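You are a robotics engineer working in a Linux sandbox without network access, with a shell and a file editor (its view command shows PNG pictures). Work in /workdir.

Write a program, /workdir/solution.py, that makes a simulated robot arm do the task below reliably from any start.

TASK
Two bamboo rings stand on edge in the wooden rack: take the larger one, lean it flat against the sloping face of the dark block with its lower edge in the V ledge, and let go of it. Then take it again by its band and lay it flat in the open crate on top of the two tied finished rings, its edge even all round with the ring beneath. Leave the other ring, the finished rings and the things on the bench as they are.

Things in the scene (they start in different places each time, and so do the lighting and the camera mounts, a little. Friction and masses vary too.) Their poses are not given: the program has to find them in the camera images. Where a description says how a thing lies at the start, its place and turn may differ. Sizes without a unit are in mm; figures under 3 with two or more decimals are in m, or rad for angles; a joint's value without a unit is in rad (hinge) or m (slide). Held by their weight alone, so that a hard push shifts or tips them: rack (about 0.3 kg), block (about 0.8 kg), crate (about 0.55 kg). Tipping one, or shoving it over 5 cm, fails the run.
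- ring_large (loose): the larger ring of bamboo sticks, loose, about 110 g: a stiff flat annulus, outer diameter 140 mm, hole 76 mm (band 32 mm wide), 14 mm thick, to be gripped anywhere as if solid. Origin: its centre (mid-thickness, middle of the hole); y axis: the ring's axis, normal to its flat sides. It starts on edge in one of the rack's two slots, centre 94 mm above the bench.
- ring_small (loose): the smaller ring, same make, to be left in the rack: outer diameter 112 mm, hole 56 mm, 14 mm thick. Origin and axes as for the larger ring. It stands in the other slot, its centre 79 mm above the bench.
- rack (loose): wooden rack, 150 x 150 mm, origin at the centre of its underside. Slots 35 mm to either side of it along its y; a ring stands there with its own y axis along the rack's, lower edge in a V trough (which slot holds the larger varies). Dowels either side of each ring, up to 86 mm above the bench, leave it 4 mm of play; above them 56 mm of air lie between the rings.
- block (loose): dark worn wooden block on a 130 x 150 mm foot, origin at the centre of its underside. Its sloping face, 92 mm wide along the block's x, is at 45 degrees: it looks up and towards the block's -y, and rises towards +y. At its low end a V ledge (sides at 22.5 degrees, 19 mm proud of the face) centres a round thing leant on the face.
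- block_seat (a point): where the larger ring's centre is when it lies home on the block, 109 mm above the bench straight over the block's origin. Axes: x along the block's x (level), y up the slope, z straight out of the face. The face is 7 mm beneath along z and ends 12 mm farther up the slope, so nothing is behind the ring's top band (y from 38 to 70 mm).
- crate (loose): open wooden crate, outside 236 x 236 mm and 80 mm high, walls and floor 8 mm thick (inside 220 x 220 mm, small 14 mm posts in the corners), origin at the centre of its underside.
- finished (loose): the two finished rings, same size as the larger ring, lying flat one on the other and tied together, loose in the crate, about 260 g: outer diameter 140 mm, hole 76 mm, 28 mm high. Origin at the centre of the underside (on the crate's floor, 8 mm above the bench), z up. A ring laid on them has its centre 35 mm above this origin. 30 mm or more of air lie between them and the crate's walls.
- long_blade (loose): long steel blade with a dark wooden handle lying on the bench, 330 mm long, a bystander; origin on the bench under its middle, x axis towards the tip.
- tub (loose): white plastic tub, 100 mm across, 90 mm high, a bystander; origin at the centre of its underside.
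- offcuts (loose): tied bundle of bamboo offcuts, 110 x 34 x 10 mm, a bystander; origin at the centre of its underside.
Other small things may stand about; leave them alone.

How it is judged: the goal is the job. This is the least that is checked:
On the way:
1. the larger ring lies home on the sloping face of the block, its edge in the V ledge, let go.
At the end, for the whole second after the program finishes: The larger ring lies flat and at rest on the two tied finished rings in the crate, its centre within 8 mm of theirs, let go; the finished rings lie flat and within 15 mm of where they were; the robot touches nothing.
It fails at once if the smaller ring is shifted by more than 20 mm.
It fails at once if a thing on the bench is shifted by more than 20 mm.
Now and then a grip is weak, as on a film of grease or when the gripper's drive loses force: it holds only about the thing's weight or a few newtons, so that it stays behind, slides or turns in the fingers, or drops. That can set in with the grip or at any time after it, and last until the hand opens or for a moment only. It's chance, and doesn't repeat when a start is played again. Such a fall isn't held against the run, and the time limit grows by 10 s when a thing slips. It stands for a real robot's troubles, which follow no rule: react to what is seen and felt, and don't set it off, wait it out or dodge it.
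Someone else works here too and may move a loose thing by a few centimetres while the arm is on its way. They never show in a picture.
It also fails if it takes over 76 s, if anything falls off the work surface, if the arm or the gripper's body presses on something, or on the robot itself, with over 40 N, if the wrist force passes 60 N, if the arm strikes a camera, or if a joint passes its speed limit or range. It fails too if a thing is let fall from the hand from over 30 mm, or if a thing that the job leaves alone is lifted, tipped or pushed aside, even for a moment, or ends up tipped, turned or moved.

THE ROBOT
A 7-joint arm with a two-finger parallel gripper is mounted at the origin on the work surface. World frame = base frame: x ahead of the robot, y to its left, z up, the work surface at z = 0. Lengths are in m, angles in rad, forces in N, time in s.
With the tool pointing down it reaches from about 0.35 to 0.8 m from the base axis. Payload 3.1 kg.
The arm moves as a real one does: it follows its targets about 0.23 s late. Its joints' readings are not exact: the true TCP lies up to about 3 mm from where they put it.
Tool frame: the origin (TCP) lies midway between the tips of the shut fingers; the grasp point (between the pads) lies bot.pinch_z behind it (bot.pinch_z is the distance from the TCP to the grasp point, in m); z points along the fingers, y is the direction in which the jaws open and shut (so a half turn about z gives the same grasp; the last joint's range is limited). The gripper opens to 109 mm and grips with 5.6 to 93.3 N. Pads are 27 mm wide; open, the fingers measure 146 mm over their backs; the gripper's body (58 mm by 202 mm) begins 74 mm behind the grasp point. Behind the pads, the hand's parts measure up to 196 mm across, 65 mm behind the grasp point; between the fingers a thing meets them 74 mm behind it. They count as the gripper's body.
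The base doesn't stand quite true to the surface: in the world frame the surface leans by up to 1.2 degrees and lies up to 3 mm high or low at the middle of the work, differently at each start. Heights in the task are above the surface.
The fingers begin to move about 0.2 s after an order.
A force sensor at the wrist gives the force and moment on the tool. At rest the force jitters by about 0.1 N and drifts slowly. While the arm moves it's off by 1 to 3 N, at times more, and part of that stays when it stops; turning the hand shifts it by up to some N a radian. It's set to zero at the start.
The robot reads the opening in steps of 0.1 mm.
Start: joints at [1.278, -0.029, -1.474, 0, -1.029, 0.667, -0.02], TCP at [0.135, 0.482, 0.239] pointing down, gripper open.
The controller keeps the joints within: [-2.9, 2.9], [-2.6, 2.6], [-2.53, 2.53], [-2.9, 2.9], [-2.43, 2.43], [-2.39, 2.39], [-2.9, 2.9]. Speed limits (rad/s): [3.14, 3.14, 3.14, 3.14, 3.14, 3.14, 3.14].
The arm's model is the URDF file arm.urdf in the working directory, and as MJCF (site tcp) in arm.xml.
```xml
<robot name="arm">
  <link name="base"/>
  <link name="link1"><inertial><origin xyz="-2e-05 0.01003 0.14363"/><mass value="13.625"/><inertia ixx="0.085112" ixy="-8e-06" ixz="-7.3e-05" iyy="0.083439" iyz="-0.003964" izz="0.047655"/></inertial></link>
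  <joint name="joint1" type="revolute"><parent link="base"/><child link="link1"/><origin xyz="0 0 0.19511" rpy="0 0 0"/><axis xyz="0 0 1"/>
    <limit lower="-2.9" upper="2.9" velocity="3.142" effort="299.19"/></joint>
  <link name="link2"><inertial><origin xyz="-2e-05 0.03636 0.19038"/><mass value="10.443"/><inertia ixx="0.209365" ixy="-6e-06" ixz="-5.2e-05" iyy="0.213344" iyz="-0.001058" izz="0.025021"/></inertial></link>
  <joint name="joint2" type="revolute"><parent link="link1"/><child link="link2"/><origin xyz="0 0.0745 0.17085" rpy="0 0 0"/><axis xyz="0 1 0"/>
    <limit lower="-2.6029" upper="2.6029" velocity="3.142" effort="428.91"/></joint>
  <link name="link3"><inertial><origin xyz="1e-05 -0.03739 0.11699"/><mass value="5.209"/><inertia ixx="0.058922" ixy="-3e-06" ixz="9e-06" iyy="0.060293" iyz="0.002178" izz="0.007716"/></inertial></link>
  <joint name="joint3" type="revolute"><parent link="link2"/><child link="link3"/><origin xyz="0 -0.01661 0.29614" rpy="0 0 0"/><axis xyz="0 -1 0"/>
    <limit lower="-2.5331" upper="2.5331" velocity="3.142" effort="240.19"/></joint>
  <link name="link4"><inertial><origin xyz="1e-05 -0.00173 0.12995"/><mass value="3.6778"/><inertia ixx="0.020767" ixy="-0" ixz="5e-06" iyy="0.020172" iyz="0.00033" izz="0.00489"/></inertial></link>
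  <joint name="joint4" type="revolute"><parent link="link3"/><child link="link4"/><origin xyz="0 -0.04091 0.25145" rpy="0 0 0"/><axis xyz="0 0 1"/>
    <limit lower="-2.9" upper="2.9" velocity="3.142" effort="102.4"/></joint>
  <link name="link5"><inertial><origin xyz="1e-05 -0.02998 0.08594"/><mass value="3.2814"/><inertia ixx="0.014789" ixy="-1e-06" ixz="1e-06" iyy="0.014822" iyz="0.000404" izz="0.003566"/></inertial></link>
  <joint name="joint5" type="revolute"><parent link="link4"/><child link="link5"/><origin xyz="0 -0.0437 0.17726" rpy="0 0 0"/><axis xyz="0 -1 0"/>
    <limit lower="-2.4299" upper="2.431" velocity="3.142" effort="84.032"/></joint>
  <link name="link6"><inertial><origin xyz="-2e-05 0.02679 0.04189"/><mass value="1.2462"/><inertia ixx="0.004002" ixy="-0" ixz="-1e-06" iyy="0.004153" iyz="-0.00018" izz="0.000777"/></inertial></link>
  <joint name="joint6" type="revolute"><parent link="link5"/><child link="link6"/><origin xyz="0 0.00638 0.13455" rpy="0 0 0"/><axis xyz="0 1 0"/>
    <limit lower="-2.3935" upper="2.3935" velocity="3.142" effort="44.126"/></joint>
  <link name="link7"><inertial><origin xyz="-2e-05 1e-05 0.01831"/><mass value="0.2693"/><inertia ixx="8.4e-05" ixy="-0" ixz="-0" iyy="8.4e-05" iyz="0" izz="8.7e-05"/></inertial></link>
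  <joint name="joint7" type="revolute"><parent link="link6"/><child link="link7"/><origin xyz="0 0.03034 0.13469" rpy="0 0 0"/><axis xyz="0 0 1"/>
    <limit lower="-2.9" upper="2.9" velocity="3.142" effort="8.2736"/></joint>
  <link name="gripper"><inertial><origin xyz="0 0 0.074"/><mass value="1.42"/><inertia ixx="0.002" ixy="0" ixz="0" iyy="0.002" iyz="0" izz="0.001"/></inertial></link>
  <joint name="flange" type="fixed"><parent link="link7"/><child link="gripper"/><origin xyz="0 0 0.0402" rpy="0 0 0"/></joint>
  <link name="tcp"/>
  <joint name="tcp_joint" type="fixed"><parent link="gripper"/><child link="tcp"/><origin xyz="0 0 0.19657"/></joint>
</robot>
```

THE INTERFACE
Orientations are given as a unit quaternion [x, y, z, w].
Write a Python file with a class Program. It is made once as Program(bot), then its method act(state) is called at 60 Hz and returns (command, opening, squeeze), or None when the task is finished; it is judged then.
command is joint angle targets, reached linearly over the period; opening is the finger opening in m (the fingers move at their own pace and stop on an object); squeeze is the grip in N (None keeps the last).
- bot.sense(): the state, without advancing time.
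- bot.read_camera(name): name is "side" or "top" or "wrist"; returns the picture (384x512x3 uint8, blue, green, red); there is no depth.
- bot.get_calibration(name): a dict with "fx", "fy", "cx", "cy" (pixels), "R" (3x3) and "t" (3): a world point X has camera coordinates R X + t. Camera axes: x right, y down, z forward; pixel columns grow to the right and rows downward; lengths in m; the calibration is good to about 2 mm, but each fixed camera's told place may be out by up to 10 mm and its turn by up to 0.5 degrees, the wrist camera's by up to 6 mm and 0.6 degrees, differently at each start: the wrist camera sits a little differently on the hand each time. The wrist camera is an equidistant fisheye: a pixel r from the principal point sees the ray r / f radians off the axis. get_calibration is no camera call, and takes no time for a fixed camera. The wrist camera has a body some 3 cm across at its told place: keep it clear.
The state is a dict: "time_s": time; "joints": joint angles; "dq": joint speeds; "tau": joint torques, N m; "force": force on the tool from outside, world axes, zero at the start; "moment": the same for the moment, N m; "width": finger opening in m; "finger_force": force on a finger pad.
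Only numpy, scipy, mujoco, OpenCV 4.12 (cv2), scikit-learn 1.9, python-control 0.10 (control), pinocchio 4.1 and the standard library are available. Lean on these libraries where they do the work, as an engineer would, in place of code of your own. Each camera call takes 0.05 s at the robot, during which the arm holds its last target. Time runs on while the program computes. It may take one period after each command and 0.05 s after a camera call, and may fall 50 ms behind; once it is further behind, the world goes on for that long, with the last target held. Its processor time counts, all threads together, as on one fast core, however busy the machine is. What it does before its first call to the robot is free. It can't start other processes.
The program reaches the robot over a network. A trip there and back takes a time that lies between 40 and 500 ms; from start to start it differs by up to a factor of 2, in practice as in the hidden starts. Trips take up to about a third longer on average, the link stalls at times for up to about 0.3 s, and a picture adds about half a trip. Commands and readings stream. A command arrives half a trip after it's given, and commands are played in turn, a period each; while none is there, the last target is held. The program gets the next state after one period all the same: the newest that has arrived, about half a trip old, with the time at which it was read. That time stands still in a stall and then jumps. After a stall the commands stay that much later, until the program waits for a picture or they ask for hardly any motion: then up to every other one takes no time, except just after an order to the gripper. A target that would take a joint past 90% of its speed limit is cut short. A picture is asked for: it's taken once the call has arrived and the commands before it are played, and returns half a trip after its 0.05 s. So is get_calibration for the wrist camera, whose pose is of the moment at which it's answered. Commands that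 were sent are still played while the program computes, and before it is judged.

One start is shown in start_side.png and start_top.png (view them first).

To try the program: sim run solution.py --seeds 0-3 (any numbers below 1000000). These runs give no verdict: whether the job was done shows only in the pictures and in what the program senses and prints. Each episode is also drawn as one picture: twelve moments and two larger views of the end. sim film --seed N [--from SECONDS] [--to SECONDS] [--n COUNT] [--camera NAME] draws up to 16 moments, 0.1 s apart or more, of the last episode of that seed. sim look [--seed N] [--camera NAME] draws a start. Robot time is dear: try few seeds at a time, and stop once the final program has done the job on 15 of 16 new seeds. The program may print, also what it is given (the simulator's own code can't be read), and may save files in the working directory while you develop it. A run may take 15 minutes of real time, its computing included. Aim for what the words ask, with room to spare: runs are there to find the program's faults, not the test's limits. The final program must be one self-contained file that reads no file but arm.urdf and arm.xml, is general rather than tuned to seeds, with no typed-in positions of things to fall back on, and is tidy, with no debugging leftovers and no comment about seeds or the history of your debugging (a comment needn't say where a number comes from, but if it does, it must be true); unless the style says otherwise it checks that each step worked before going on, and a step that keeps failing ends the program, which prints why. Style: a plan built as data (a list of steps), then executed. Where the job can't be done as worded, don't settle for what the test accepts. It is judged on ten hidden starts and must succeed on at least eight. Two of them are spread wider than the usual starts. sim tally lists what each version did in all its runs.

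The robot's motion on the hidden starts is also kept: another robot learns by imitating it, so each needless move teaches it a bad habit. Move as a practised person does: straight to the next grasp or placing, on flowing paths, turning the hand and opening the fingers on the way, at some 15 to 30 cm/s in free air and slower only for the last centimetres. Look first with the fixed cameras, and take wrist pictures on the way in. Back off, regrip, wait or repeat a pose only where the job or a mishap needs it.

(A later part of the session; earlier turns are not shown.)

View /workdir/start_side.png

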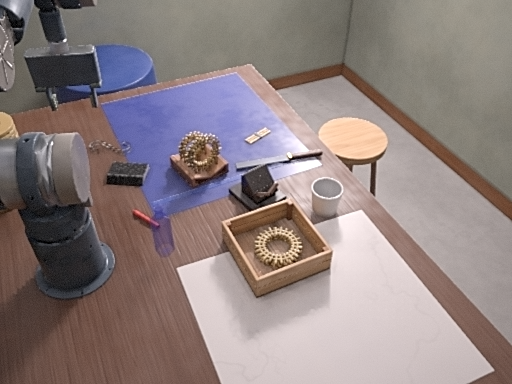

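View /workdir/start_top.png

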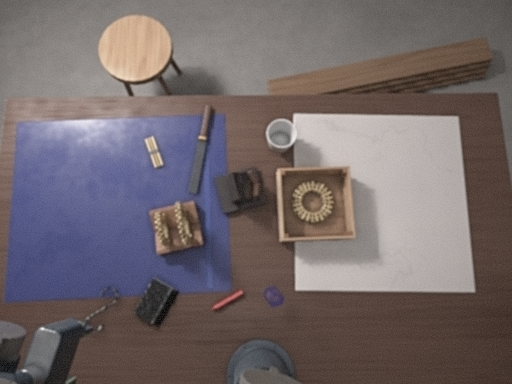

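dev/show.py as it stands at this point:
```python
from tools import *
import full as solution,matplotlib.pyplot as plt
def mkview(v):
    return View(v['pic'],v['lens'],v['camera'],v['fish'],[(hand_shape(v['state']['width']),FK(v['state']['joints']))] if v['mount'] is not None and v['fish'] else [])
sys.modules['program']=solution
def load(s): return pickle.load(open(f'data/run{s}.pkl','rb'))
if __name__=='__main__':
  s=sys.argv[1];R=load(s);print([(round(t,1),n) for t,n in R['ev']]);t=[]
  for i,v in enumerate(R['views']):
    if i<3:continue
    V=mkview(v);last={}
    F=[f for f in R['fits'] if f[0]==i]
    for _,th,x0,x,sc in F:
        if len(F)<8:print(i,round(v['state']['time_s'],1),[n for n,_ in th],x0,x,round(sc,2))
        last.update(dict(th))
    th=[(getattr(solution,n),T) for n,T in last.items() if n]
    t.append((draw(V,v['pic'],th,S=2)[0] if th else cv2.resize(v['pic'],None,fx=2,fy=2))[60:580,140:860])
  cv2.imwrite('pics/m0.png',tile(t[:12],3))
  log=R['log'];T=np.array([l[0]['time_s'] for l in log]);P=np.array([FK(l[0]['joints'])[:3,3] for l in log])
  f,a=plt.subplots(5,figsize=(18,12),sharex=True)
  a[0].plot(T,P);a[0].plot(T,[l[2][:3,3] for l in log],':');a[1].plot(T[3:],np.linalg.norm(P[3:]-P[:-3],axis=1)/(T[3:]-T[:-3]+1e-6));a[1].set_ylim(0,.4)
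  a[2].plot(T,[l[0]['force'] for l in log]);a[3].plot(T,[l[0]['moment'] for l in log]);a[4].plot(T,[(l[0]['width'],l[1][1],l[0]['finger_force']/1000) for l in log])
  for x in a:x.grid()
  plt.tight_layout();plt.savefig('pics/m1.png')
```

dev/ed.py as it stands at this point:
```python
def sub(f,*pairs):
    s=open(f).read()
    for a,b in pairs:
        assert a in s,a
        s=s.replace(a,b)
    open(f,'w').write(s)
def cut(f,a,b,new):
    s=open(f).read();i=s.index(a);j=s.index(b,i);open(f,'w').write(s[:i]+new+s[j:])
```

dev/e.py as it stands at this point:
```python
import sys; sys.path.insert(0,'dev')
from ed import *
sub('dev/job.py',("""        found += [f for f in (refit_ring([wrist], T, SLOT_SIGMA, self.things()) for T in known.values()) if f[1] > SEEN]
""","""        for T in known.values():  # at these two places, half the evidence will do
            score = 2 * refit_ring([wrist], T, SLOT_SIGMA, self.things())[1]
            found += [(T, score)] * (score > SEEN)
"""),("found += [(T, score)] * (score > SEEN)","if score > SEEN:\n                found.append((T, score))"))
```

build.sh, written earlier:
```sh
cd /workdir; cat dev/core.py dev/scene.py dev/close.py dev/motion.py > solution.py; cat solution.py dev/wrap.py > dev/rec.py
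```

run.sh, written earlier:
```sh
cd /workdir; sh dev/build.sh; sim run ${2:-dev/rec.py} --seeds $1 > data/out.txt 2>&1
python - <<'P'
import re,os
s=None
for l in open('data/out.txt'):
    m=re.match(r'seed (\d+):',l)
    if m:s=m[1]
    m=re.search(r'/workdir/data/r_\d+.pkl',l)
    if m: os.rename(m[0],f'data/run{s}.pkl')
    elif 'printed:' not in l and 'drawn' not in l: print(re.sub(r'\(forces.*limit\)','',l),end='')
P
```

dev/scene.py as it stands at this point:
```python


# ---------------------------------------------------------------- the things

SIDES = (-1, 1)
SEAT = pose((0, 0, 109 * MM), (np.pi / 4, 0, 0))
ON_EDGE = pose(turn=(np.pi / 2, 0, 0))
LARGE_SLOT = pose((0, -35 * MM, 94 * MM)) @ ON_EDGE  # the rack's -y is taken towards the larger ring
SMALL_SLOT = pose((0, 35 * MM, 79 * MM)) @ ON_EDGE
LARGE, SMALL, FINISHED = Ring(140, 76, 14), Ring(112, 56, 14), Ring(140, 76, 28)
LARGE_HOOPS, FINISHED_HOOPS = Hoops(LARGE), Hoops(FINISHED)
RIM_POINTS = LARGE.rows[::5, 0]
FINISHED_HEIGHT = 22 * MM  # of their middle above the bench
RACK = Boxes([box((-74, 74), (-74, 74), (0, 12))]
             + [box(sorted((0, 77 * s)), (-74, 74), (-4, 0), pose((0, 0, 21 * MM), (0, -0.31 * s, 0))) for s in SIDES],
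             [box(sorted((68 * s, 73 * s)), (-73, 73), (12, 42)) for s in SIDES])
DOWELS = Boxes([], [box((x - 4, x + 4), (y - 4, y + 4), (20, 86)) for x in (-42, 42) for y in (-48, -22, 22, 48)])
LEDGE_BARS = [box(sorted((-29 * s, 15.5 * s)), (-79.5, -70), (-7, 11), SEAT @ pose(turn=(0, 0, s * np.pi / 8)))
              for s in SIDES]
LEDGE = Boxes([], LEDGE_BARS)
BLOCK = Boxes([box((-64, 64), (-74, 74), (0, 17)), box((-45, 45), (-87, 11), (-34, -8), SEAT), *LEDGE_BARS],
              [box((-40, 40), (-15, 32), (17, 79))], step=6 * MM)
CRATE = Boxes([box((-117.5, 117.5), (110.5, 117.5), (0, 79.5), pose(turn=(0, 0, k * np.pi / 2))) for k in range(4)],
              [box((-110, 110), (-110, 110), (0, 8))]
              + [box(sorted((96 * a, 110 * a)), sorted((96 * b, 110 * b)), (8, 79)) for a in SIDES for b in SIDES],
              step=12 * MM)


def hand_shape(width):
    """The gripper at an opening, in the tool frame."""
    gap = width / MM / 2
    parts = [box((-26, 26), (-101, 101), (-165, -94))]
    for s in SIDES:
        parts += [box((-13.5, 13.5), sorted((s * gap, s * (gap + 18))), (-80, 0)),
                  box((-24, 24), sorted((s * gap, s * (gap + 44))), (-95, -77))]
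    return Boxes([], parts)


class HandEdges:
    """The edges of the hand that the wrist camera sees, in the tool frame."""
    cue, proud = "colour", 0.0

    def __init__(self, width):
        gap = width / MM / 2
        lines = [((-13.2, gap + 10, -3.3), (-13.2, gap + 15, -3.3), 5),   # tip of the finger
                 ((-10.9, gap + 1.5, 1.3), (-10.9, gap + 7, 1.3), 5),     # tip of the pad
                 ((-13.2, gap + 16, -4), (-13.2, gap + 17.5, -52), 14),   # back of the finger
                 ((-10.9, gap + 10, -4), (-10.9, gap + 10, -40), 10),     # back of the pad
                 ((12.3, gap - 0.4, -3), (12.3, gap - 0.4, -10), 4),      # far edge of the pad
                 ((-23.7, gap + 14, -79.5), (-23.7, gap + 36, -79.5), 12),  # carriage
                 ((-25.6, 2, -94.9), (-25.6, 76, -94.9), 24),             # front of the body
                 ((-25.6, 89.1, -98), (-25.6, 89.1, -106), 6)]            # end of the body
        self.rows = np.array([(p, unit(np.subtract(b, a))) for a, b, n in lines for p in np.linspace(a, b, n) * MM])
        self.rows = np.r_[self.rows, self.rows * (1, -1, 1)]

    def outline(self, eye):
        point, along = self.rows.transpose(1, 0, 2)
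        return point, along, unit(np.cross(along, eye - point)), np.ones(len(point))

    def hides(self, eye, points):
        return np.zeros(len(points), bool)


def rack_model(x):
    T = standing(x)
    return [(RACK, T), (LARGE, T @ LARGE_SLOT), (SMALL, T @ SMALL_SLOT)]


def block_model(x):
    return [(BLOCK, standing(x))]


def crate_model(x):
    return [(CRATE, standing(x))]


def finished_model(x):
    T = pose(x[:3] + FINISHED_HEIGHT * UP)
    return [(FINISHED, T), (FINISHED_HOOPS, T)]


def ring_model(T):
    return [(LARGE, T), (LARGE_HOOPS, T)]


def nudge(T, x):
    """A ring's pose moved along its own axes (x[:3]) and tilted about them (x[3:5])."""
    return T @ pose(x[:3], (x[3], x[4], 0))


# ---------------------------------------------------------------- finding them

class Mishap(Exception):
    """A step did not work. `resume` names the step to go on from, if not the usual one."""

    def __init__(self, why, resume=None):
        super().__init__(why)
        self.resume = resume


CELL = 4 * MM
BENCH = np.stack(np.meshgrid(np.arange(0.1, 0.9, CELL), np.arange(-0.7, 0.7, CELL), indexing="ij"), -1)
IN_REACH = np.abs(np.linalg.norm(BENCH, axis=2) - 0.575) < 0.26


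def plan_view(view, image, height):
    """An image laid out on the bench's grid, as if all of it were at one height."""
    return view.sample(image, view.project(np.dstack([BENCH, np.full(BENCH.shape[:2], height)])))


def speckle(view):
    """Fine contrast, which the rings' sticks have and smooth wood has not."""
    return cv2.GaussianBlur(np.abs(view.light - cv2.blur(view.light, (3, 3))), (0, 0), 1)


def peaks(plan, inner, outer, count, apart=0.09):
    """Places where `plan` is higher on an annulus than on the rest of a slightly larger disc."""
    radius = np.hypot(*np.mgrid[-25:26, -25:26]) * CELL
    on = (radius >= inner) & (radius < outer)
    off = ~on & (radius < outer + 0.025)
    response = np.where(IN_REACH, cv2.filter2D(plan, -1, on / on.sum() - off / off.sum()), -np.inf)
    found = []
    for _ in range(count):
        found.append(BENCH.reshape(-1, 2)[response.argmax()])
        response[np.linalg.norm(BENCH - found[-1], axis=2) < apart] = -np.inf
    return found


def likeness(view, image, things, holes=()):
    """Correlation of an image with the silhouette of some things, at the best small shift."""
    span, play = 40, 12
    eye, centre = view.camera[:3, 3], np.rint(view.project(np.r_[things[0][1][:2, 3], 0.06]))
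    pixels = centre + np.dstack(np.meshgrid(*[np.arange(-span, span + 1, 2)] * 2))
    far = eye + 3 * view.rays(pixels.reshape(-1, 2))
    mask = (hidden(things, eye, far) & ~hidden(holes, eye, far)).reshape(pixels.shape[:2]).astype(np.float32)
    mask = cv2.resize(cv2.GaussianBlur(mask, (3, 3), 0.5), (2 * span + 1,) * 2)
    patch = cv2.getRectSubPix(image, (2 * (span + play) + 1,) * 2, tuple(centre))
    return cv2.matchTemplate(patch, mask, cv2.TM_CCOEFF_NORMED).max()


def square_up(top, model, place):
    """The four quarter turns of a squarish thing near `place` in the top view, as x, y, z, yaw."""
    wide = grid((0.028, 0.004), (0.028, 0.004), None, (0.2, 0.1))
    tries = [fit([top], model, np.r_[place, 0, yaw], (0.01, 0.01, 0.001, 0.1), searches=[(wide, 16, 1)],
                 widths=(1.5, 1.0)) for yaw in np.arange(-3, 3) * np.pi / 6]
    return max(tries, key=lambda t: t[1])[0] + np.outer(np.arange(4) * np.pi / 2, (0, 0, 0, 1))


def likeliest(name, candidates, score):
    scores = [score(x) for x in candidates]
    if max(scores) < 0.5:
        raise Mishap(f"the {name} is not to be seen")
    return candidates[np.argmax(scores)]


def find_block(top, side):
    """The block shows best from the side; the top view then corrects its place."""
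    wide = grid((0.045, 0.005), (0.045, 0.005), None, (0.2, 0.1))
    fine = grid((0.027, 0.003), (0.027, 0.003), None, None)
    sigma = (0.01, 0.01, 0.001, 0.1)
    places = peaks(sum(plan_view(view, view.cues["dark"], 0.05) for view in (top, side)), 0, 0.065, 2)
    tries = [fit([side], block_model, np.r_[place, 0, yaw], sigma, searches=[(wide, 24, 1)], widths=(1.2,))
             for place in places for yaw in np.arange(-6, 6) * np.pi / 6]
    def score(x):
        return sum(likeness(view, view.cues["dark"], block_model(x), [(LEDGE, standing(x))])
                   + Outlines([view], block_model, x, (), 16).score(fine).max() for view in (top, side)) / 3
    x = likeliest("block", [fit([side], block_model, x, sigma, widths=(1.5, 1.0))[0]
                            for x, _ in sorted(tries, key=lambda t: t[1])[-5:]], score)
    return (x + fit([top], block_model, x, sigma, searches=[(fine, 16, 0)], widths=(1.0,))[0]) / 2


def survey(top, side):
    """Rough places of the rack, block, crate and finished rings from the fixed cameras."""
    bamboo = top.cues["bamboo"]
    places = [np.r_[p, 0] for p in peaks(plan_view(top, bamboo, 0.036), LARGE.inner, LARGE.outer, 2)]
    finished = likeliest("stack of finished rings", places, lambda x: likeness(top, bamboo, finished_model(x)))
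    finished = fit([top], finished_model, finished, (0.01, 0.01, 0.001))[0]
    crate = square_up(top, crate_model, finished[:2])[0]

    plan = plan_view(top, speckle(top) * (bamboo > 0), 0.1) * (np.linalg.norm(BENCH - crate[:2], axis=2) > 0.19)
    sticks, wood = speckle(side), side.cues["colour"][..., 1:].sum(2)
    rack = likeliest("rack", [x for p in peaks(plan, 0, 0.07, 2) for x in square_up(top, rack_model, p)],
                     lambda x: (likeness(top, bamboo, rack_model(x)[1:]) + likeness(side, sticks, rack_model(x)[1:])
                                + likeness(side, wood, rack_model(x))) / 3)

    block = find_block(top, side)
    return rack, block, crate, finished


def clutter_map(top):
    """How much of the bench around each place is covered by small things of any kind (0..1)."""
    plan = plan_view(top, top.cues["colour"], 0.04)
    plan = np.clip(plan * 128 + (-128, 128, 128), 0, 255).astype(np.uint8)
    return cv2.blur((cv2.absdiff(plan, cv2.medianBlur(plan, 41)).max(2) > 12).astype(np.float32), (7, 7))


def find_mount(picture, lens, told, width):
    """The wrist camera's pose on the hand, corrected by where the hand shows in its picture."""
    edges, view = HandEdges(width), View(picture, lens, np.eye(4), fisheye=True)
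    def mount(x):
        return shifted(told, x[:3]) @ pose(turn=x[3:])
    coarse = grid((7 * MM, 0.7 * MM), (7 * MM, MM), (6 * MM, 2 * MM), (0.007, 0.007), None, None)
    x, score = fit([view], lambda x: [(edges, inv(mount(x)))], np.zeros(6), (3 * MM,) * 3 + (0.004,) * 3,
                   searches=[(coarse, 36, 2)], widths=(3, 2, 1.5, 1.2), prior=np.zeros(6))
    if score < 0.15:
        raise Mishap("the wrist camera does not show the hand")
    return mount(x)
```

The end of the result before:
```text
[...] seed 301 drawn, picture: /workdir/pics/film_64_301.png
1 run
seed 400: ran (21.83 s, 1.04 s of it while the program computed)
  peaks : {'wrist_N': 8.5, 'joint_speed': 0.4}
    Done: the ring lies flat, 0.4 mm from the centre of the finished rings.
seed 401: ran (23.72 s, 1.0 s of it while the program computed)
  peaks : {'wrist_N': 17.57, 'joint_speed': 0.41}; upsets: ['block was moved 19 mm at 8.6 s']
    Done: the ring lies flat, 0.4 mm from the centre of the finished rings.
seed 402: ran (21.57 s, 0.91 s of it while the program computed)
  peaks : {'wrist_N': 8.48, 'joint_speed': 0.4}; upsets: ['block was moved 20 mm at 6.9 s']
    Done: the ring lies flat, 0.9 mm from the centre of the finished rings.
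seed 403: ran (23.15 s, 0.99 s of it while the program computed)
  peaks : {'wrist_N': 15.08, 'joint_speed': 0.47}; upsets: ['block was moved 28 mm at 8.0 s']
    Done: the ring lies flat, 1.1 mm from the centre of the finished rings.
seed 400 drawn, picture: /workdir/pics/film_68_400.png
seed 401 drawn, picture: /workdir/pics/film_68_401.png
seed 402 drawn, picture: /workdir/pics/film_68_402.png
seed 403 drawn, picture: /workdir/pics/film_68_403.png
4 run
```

```bash
cd /workdir; sim run solution.py --seeds 404-407 | sed 's/(forces.*limit)//' | grep -v printed:
```

```text
seed 404: ran (23.52 s, 0.92 s of it while the program computed)
  peaks : {'wrist_N': 4.68, 'joint_speed': 0.43}; upsets: ['block was moved 27 mm at 8.6 s']
    Done: the ring lies flat, 0.8 mm from the centre of the finished rings.
seed 405: ran (23.5 s, 0.78 s of it while the program computed)
  peaks : {'wrist_N': 17.71, 'joint_speed': 0.45}
    Done: the ring lies flat, 0.2 mm from the centre of the finished rings.
seed 406: ran (21.78 s, 0.9 s of it while the program computed)
  peaks : {'wrist_N': 3.56, 'joint_speed': 0.49}
    Done: the ring lies flat, 0.8 mm from the centre of the finished rings.
seed 407: ran (22.04 s, 0.83 s of it while the program computed)
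  peaks : {'wrist_N': 6.5, 'joint_speed': 0.4}
    Done: the ring lies flat, 0.9 mm from the centre of the finished rings.
seed 404 drawn, picture: /workdir/pics/film_72_404.png
seed 405 drawn, picture: /workdir/pics/film_72_405.png
seed 406 drawn, picture: /workdir/pics/film_72_406.png
seed 407 drawn, picture: /workdir/pics/film_72_407.png
4 run
```

```bash
cd /workdir; sim run solution.py --seeds 408-411 | sed 's/(forces.*limit)//' | grep -v printed:
```

```text
seed 408: ran (44.18 s, 8.11 s of it while the program computed)
  peaks : {'wrist_N': 6.39, 'joint_speed': 0.39}; upsets: ['block was moved 26 mm at 7.9 s']
    10.4 s, lean it on the block: the block has moved.
    15.1 s, lean it on the block: the block is not where it was.
    22.5 s, check that it lies home: the block is not where it was.
    24.3 s, go to the ring: the ring lies where the fingers can't get at it.
    30.5 s, go to the ring: the block is not where it was.
    32.4 s, go to the ring: the ring lies where the fingers can't get at it.
    37.6 s, go to the ring: the block is not where it was.
    42.7 s, go to the ring: the block is not where it was.
    Giving up: 'go to the ring' has failed 5 times.
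seed 409: ran (22.92 s, 1.01 s of it while the program computed)
  peaks : {'wrist_N': 12.75, 'joint_speed': 0.4}
    Done: the ring lies flat, 0.9 mm from the centre of the finished rings.
seed 410: ran (21.72 s, 1.0 s of it while the program computed)
  peaks : {'wrist_N': 5.39, 'joint_speed': 0.42}
    Done: the ring lies flat, 0.9 mm from the centre of the finished rings.
seed 411: ran (22.31 s, 0.98 s of it while the program computed)
  peaks : {'wrist_N': 13.61, 'joint_speed': 0.43}; upsets: ['block was moved 29 mm at 7.6 s']
    Done: the ring lies flat, 0.3 mm from the centre of the finished rings.
seed 408 drawn, picture: /workdir/pics/film_76_408.png
seed 409 drawn, picture: /workdir/pics/film_76_409.png
seed 410 drawn, picture: /workdir/pics/film_76_410.png
seed 411 drawn, picture: /workdir/pics/film_76_411.png
4 run
```

View /workdir/pics/film_76_408.png

```bash
cd /workdir; sh dev/run.sh 408; python dev/show.py 408
```

View /workdir/pics/m0.png

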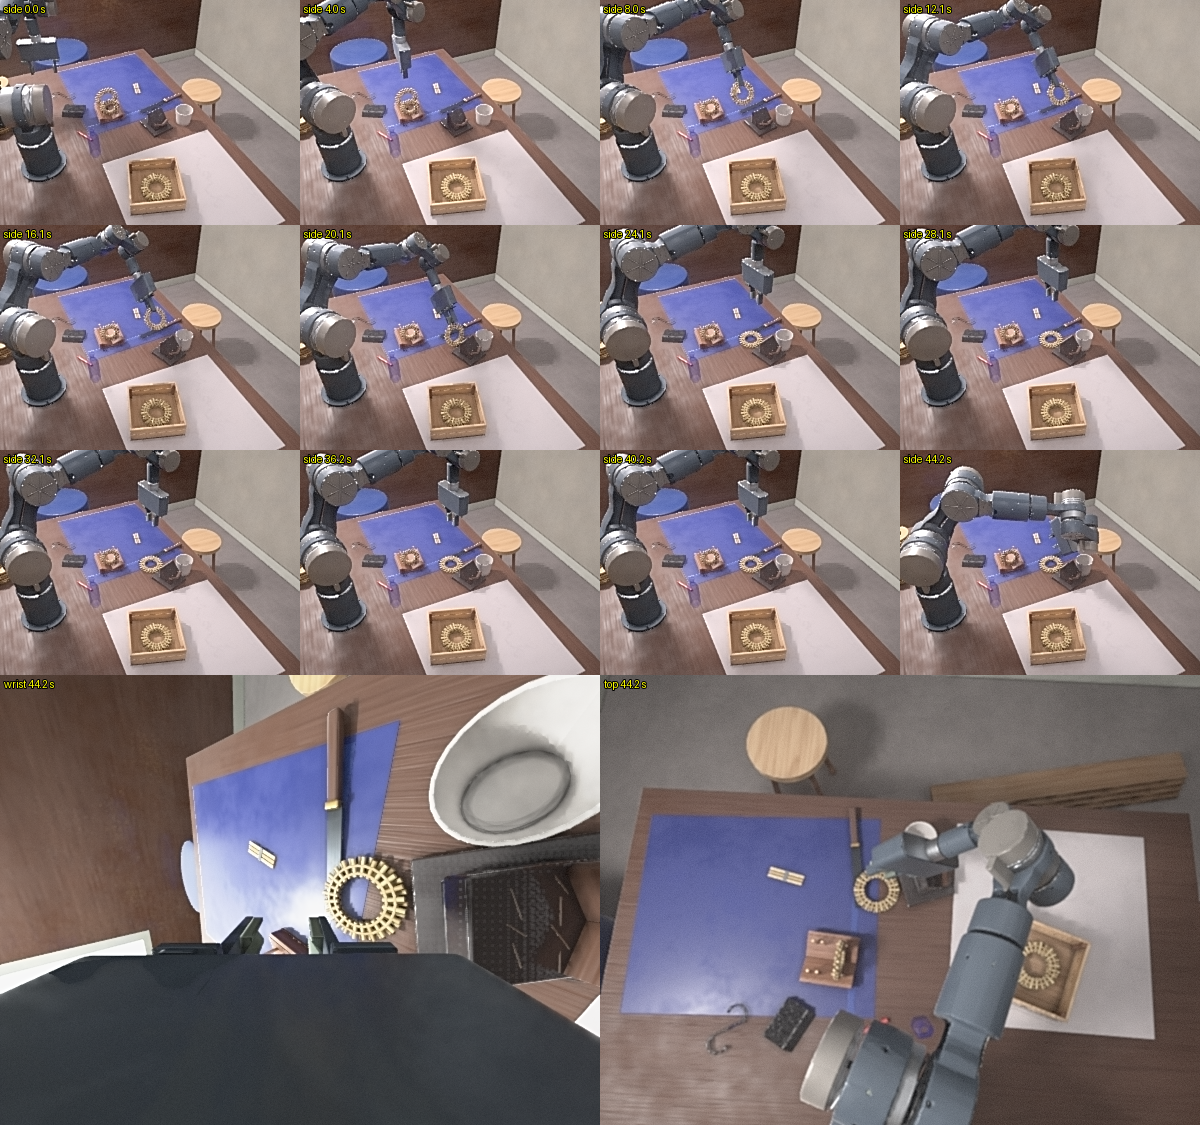

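```text
seed 408: ran (11.12 s, 0.79 s of it while the program computed)
  peaks : {'wrist_N': 6.28, 'joint_speed': 0.23}; upsets: ['block was moved 26 mm at 7.8 s']
    8.7 s, lean it on the block: the block is not where it was.
    8.9 s, lean it on the block: the block is not where it was.
    9.1 s, lean it on the block: the block is not where it was.
    9.4 s, lean it on the block: the block is not where it was.
    9.7 s, lean it on the block: the block is not where it was.
    Giving up: 'lean it on the block' has failed 5 times.
1 run
[(0.0, 'look over the bench'), (0.6, 'go to the ring'), (3.7, 'take it'), (5.8, 'lean it on the block'), (8.7, 'lean it on the block'), (8.9, 'lean it on the block'), (9.1, 'lean it on the block'), (9.4, 'lean it on the block')]
3 3.7 ['RACK', 'LARGE', 'SMALL'] [0.4196 0.2177 0.0002 3.0418] [ 0.4238  0.2294 -0.0006  3.042 ] 0.52
3 3.7 ['RACK', 'LARGE', 'SMALL'] [0.4196 0.2177 0.0002 6.1834] [ 0.4243  0.231  -0.0006  6.1905] 0.45
3 3.7 ['LARGE', 'LARGE_HOOPS'] [0. 0. 0. 0. 0.] [ 0.     -0.0001 -0.0004 -0.0153 -0.0038] 0.42
4 8.7 ['LARGE', 'LARGE_HOOPS'] [0. 0. 0. 0. 0.] [-0.002  -0.      0.0001  0.002  -0.0004] 0.37
4 8.7 ['BLOCK'] [0.625  0.0489 0.0001 0.1336] [0.6562 0.105  0.0015 0.1707] 0.2
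5 8.9 ['LARGE', 'LARGE_HOOPS'] [0. 0. 0. 0. 0.] [-0.0023 -0.      0.0002  0.0018 -0.0006] 0.36
5 8.9 ['BLOCK'] [0.625  0.0489 0.0001 0.1336] [0.6558 0.1062 0.0068 0.1677] 0.19
6 9.1 ['LARGE', 'LARGE_HOOPS'] [0. 0. 0. 0. 0.] [-0.0022 -0.      0.0002  0.0015 -0.0004] 0.35
6 9.1 ['BLOCK'] [0.625  0.0489 0.0001 0.1336] [0.6556 0.1064 0.0066 0.1681] 0.19
7 9.4 ['LARGE', 'LARGE_HOOPS'] [0. 0. 0. 0. 0.] [-0.0021 -0.      0.0002  0.0016 -0.0006] 0.35
7 9.4 ['BLOCK'] [0.625  0.0489 0.0001 0.1336] [0.6552 0.1066 0.0093 0.1659] 0.19
8 9.7 ['LARGE', 'LARGE_HOOPS'] [0. 0. 0. 0. 0.] [-0.0022 -0.      0.0002  0.0016 -0.0006] 0.35
8 9.7 ['BLOCK'] [0.625  0.0489 0.0001 0.1336] [0.6551 0.1066 0.0094 0.1656] 0.19
```

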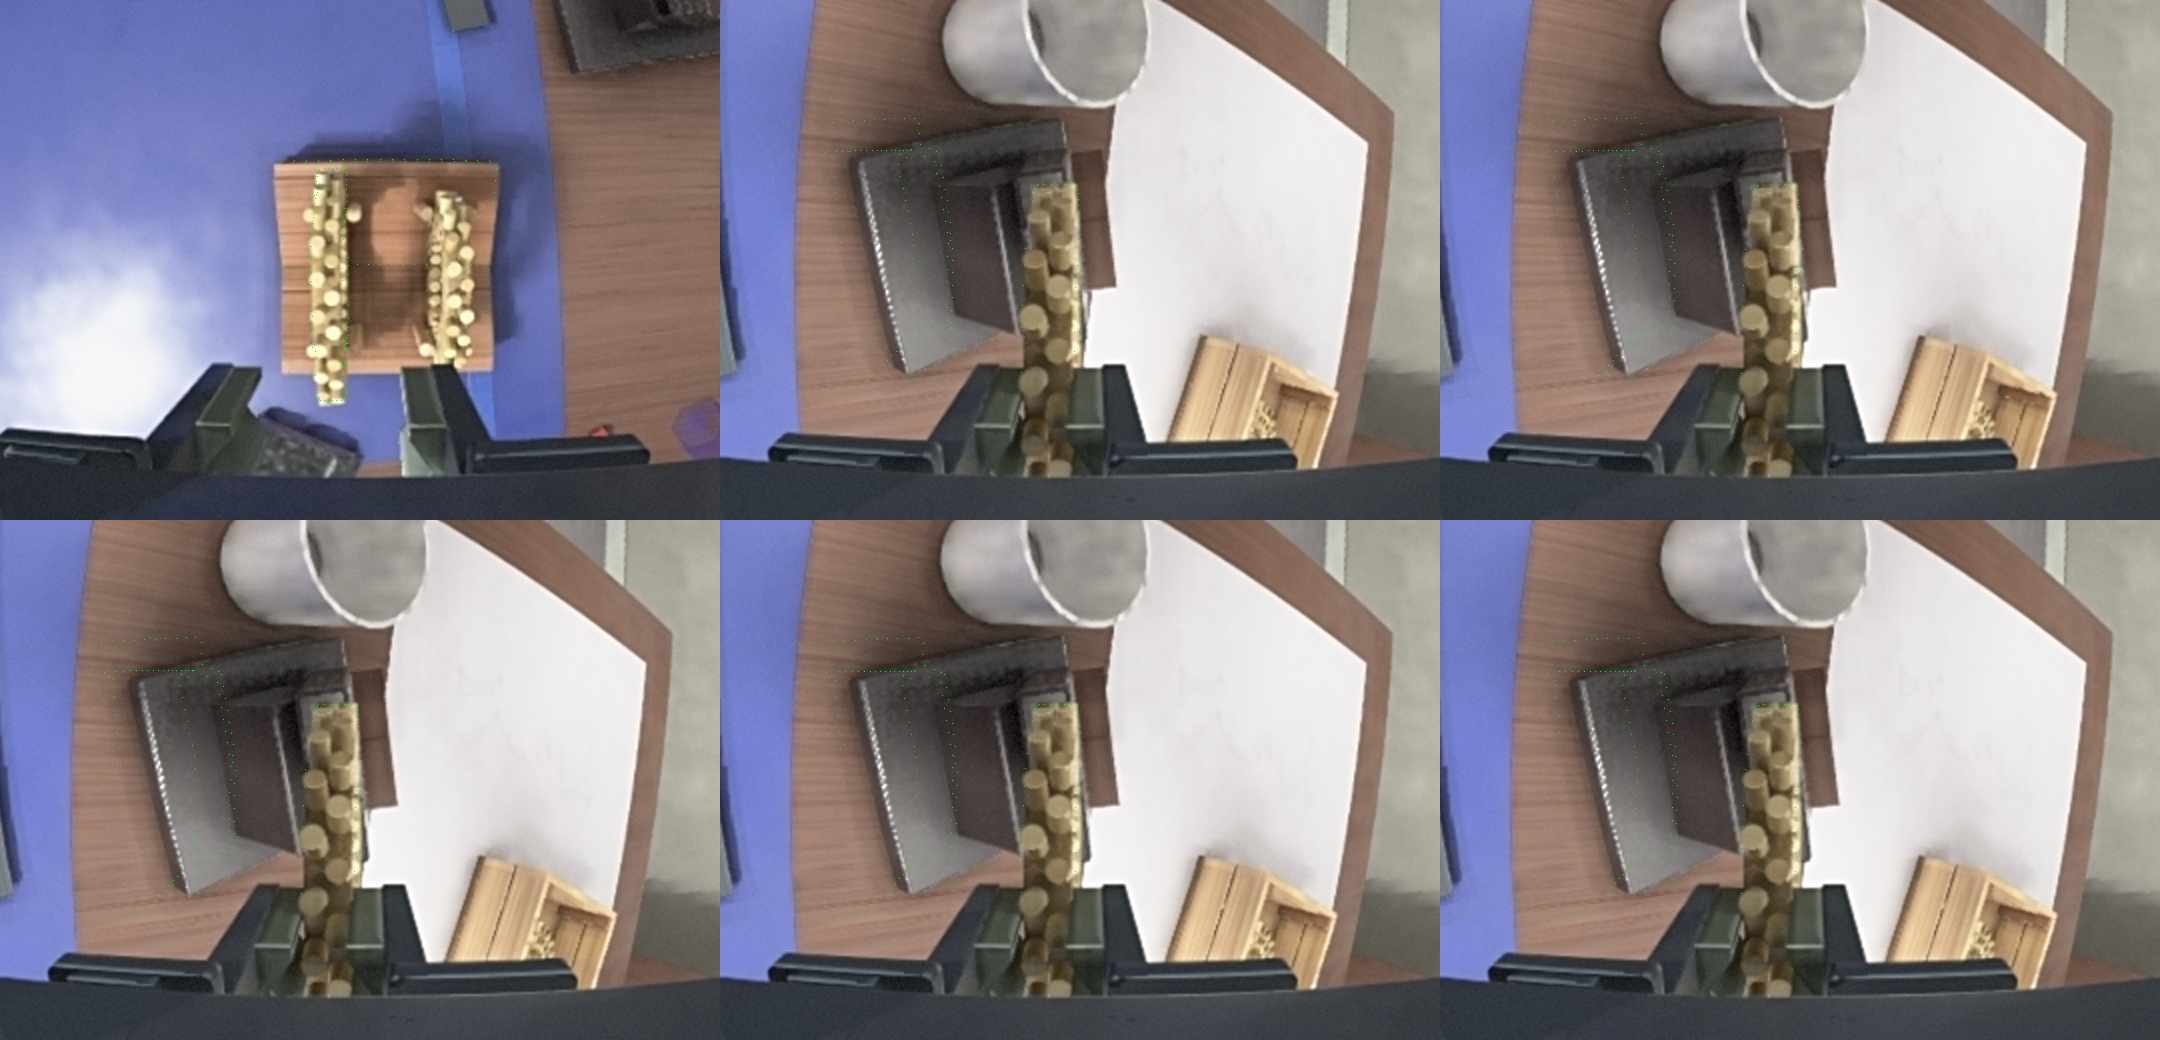

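```bash
cd /workdir; cat > dev/t11.py <<'E'
from show import *
R=load(408);v=R['views'][4];V=mkview(v);ring=FK(v['state']['joints'])@v['held'];b=v['job']['block'];oth=[(LARGE,ring)]
fs=[]
for dx in np.arange(-.04,.041,.02):
  for dy in np.arange(-.04,.041,.02):
    for a in (-.2,0,.2):
      fs.append(fit([V],block_model,b+(dx,dy,0,a),STANDING_SIGMA,oth,[(grid((.012,.002),(.012,.002),None,(.12,.04)),24,1),MOVED[1]]))
fs.sort(key=lambda f:-f[1])
for f in fs[:12]:print(f[0]-b,round(f[1],2))
L=Outlines([V],block_model,b,oth,75);sc=L.score(MOVED[0][0],2);k=np.argsort(-sc)[:10];print(np.c_[MOVED[0][0][k],sc[k]])
cv2.imwrite('pics/m0.png',draw(V,v['pic'],block_model(fs[0][0]),oth,S=3)[0][100:800,300:1200])
E
python dev/t11.py
```

View /workdir/pics/m0.png

```text
[ 0.0348 -0.0653 -0.0022  0.07  ] 0.36
[ 0.022  -0.0158  0.0076 -0.1157] 0.31
[ 0.0236 -0.0185 -0.0012 -0.085 ] 0.31
[ 0.0224 -0.0158  0.0077 -0.113 ] 0.31
[ 0.0227 -0.0165  0.0052 -0.1077] 0.31
[ 0.0223 -0.0158  0.0076 -0.1153] 0.31
[ 0.0223 -0.0158  0.0076 -0.115 ] 0.31
[ 0.0225 -0.0164  0.0053 -0.1094] 0.31
[ 0.0222 -0.0158  0.0076 -0.1183] 0.31
[ 0.0227 -0.0179  0.0013 -0.1109] 0.3
[ 0.0395 -0.0192 -0.0059 -0.0958] 0.26
[ 0.0294 -0.0238 -0.005   0.1865] 0.25
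[[ 0.024   0.056   0.      0.      0.3261]
 [ 0.032  -0.016   0.      0.      0.3217]
 [ 0.024   0.056   0.      0.08    0.3156]
 [ 0.048  -0.012   0.     -0.16    0.3134]
 [ 0.044  -0.012   0.     -0.08    0.313 ]
 [ 0.056  -0.012   0.     -0.08    0.3127]
 [ 0.024  -0.016   0.     -0.08    0.3127]
 [ 0.04   -0.012   0.     -0.08    0.311 ]
 [ 0.032  -0.016   0.     -0.08    0.308 ]
 [ 0.044  -0.012   0.     -0.16    0.307 ]]
```

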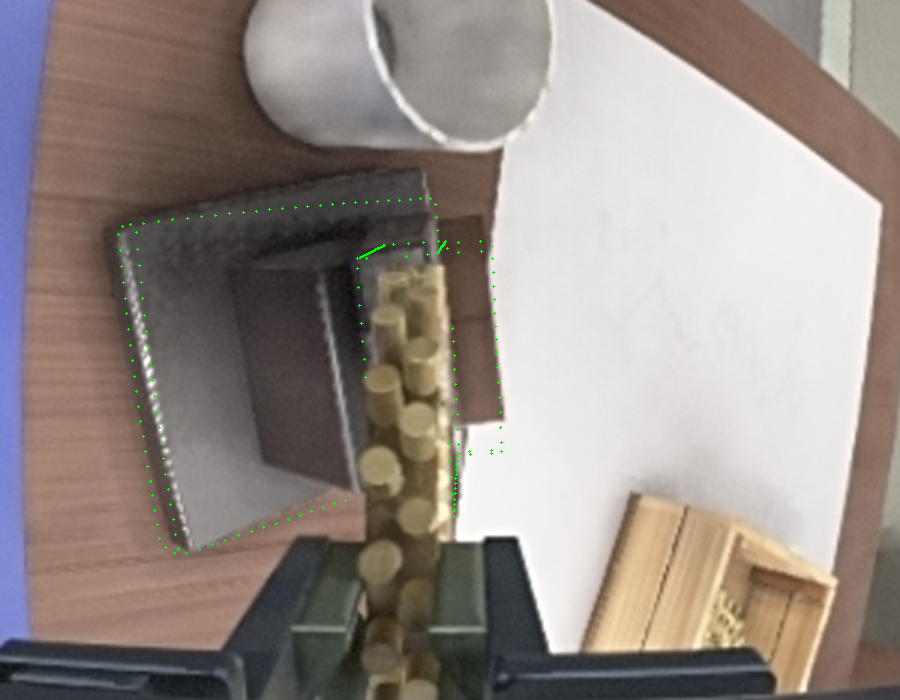

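```bash
cd /workdir; cat > dev/t12.py <<'E'
from show import *
R=load(408);top,side=[mkview(v) for v in R['views'][:2]];b=R['views'][4]['job']['block'];print(b)
t=[]
for V,v in zip((top,side),R['views']):
    t.append(crop(*draw(V,v['pic'],block_model(b),S=5),5,55))
    t.append(crop(*draw(V,cv2.cvtColor(((V.cues['dark']+.3)*850).astype(np.uint8),cv2.COLOR_GRAY2BGR),block_model(b),S=5),5,55))
cv2.imwrite('pics/m0.png',tile(t,2))
wide = grid((0.045, 0.005), (0.045, 0.005), None, (0.2, 0.1));fine = grid((0.027, 0.003), (0.027, 0.003), None, None);sigma = (0.01, 0.01, 0.001, 0.1)
places = peaks(sum(plan_view(view, view.cues["dark"], 0.05) for view in (top, side)), 0, 0.065, 2);print(places)
tries = [fit([side], block_model, np.r_[place, 0, yaw], sigma, searches=[(wide, 24, 1)], widths=(1.2,)) for place in places for yaw in np.arange(-6, 6) * np.pi / 6]
for x,s in sorted(tries,key=lambda t:-t[1])[:8]:
    x=fit([side], block_model, x, sigma, widths=(1.5, 1.0))[0]
    print(x,round(s,2),np.round([(likeness(view, view.cues["dark"], block_model(x), [(LEDGE, standing(x))]),Outlines([view], block_model, x, (), 16).score(fine).max()) for view in (top,side)],2).ravel(),fit([top], block_model, x, sigma, searches=[(fine, 16, 0)], widths=(1.0,)))
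E
python dev/t12.py
```

View /workdir/pics/m0.png

```text
[0.625  0.0489 0.0001 0.1336]
[array([0.22 , 0.312]), array([0.616, 0.02 ])]
[0.6286 0.0422 0.0001 0.1112] 0.45 [0.89 0.22 0.95 0.43] (array([0.6217, 0.0556, 0.0001, 0.1409]), np.float64(0.21163565180531987))
[0.6284 0.0422 0.0001 0.1222] 0.45 [0.9  0.22 0.95 0.44] (array([0.6215, 0.0556, 0.0001, 0.1451]), np.float64(0.2099096565839227))
[ 0.6263  0.0791  0.0002 -3.0399] 0.35 [0.72 0.18 0.89 0.36] (array([ 0.6197,  0.0866,  0.0003, -3.06  ]), np.float64(0.2004232233753655))
[ 0.6378  0.0344  0.0001 -1.5844] 0.34 [0.75 0.18 0.88 0.29] (array([ 0.6363,  0.0312,  0.0001, -1.5797]), np.float64(0.21438326664456048))
[0.6367 0.0698 0.0001 2.7625] 0.33 [0.7  0.16 0.82 0.29] (array([0.6207, 0.0383, 0.0001, 2.8065]), np.float64(0.17503508835325648))
[ 0.622   0.0826  0.0002 -2.9319] 0.33 [0.71 0.18 0.9  0.38] (array([ 0.6143,  0.0844,  0.0002, -2.9732]), np.float64(0.18203663737089795))
[ 0.638   0.0347  0.0001 -1.5066] 0.3 [0.77 0.2  0.88 0.28] (array([ 0.6207,  0.031 ,  0.0001, -1.5748]), np.float64(0.2229511701139951))
[ 0.6271  0.0427 -0.     -0.0041] 0.3 [0.87 0.19 0.93 0.4 ] (array([0.624 , 0.0571, 0.    , 0.0763]), np.float64(0.21704221959996794))
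```

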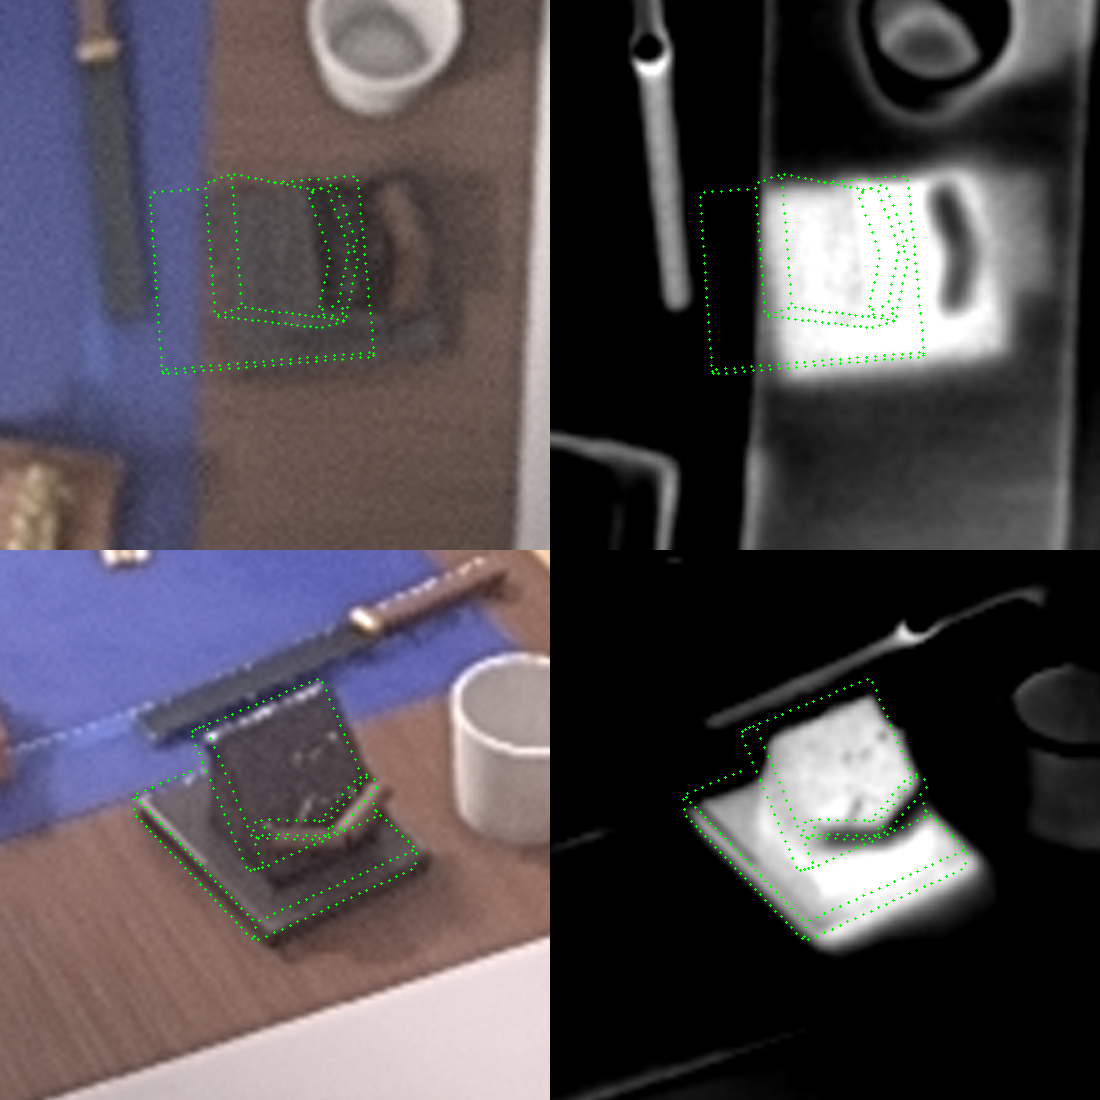

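```bash
cd /workdir; cat > dev/e.py <<'E'
import sys; sys.path.insert(0,'dev')
from ed import *
sub('dev/scene.py',
('''def likeness(view, image, things, holes=()):
    """Correlation of an image with the silhouette of some things, at the best small shift."""
    span, play = 40, 12
''','''def match(view, image, things, holes=(), play=12):
    """Correlation of an image with the silhouette of some things, and the level shift at which it is best."""
    span = 40
'''),
("""    return cv2.matchTemplate(patch, mask, cv2.TM_CCOEFF_NORMED).max()
""","""    _, best, _, at = cv2.minMaxLoc(cv2.matchTemplate(patch, mask, cv2.TM_CCOEFF_NORMED))
    before, after = (ray * (0.06 - eye[2]) / ray[2] for ray in view.rays(np.array([centre, centre + at - play])))
    return best, after - before


def likeness(view, image, things, holes=()):
    return match(view, image, things, holes)[0]
"""),
('"""The block shows best from the side; the top view then corrects its place."""','"""The block\'s turn shows best from the side, its place from the top."""'),
("""    return (x + fit([top], block_model, x, sigma, searches=[(fine, 16, 0)], widths=(1.0,))[0]) / 2
""","""    return x + np.r_[match(top, top.cues["dark"], block_model(x), [(LEDGE, standing(x))], play=24)[1], 0]
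"""))
E
python dev/e.py; sh dev/build.sh; cat > dev/t13.py <<'E'
from show import *
for s in [408,301,205,102,104,105,106,*range(1,16)]:
  R=load(s);top,side=[mkview(v) for v in R['views'][:2]];r,b,c,f=survey(top,side)
  old=R['views'][3]['job']['block'];F=[x for x in R['fits'] if x[1][0][0]=='BLOCK' and len(x[1])==1];G=[x for x in R['fits'] if x[1][0][0]=='RACK'];H=[x for x in R['fits'] if x[1][0][0]=='FINISHED']
  tr=F[-1][3];m=lambda a:(a[:2]*1e3).round()
  print(s,'old',m(tr-old),'new',m(tr-b),round(tr[3]-b[3],2),'rack',m(G[0][3]-r),'fin',m(H[0][3]-f) if H else '')
E
python dev/t13.py
```

```text
408 old [30. 58.] new [ 28. 109.] 0.04 rack [ 4. 12.] fin 
301 old [21. 15.] new [21. 25.] 0.02 rack [ 4. 15.] fin [ 3. 10.]
205 old [ -3. -29.] new [ -3. -19.] 0.04 rack [-2. -0.] fin [ 6. -5.]
102 old [-28.  10.] new [-36.   3.] 0.04 rack [-9. -7.] fin [-7. -9.]
104 old [10. -6.] new [ 8. -5.] 0.03 rack [11. -2.] fin [11. -9.]
105 old [15. 22.] new [10.  6.] 0.04 rack [-10.  -9.] fin [ -5. -12.]
106 old [1. 7.] new [2. 4.] 0.02 rack [3. 8.] fin [6. 3.]
1 old [ 8. -1.] new [21. -9.] 0.03 rack [  9. -10.] fin [ 14. -14.]
2 old [  4. -21.] new [  3. -10.] 0.01 rack [-8. -2.] fin [-4.  1.]
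3 old [-14.  26.] new [-14.  29.] 0.02 rack [ 1. 11.] fin [2. 9.]
4 old [  8. -15.] new [10.  3.] 0.05 rack [5. 5.] fin [11. -3.]
5 old [ 2. -7.] new [ 9. -4.] 0.01 rack [1. 3.] fin [ 9. -3.]
6 old [-5. -8.] new [ 0. -3.] 0.04 rack [4. 5.] fin [2. 3.]
7 old [  1. -10.] new [-1. -2.] 0.02 rack [3. 2.] fin [ 1. -1.]
8 old [ 6. 12.] new [ 5. 13.] 0.04 rack [-1.  7.] fin [6. 7.]
9 old [-16. -21.] new [-20. -14.] 0.03 rack [-6. -2.] fin [-4. -5.]
10 old [  0. -15.] new [1. 2.] 0.02 rack [-0.  2.] fin [ 6. -2.]
11 old [ 1. -8.] new [ 8. -3.] 0.03 rack [14.  6.] fin [15. -2.]
12 old [ 7. -8.] new [ 7. -9.] -0.03 rack [ 1. -1.] fin [ 6. -5.]
13 old [-15. -33.] new [-20. -36.] 0.03 rack [-5. -4.] fin [-3. -1.]
14 old [ 9. -1.] new [11. -1.] -0.02 rack [ 6. -4.] fin [ -1. -12.]
15 old [5. 2.] new [ 3. -2.] 0.02 rack [ 1. -2.] fin [ 2. -8.]
```

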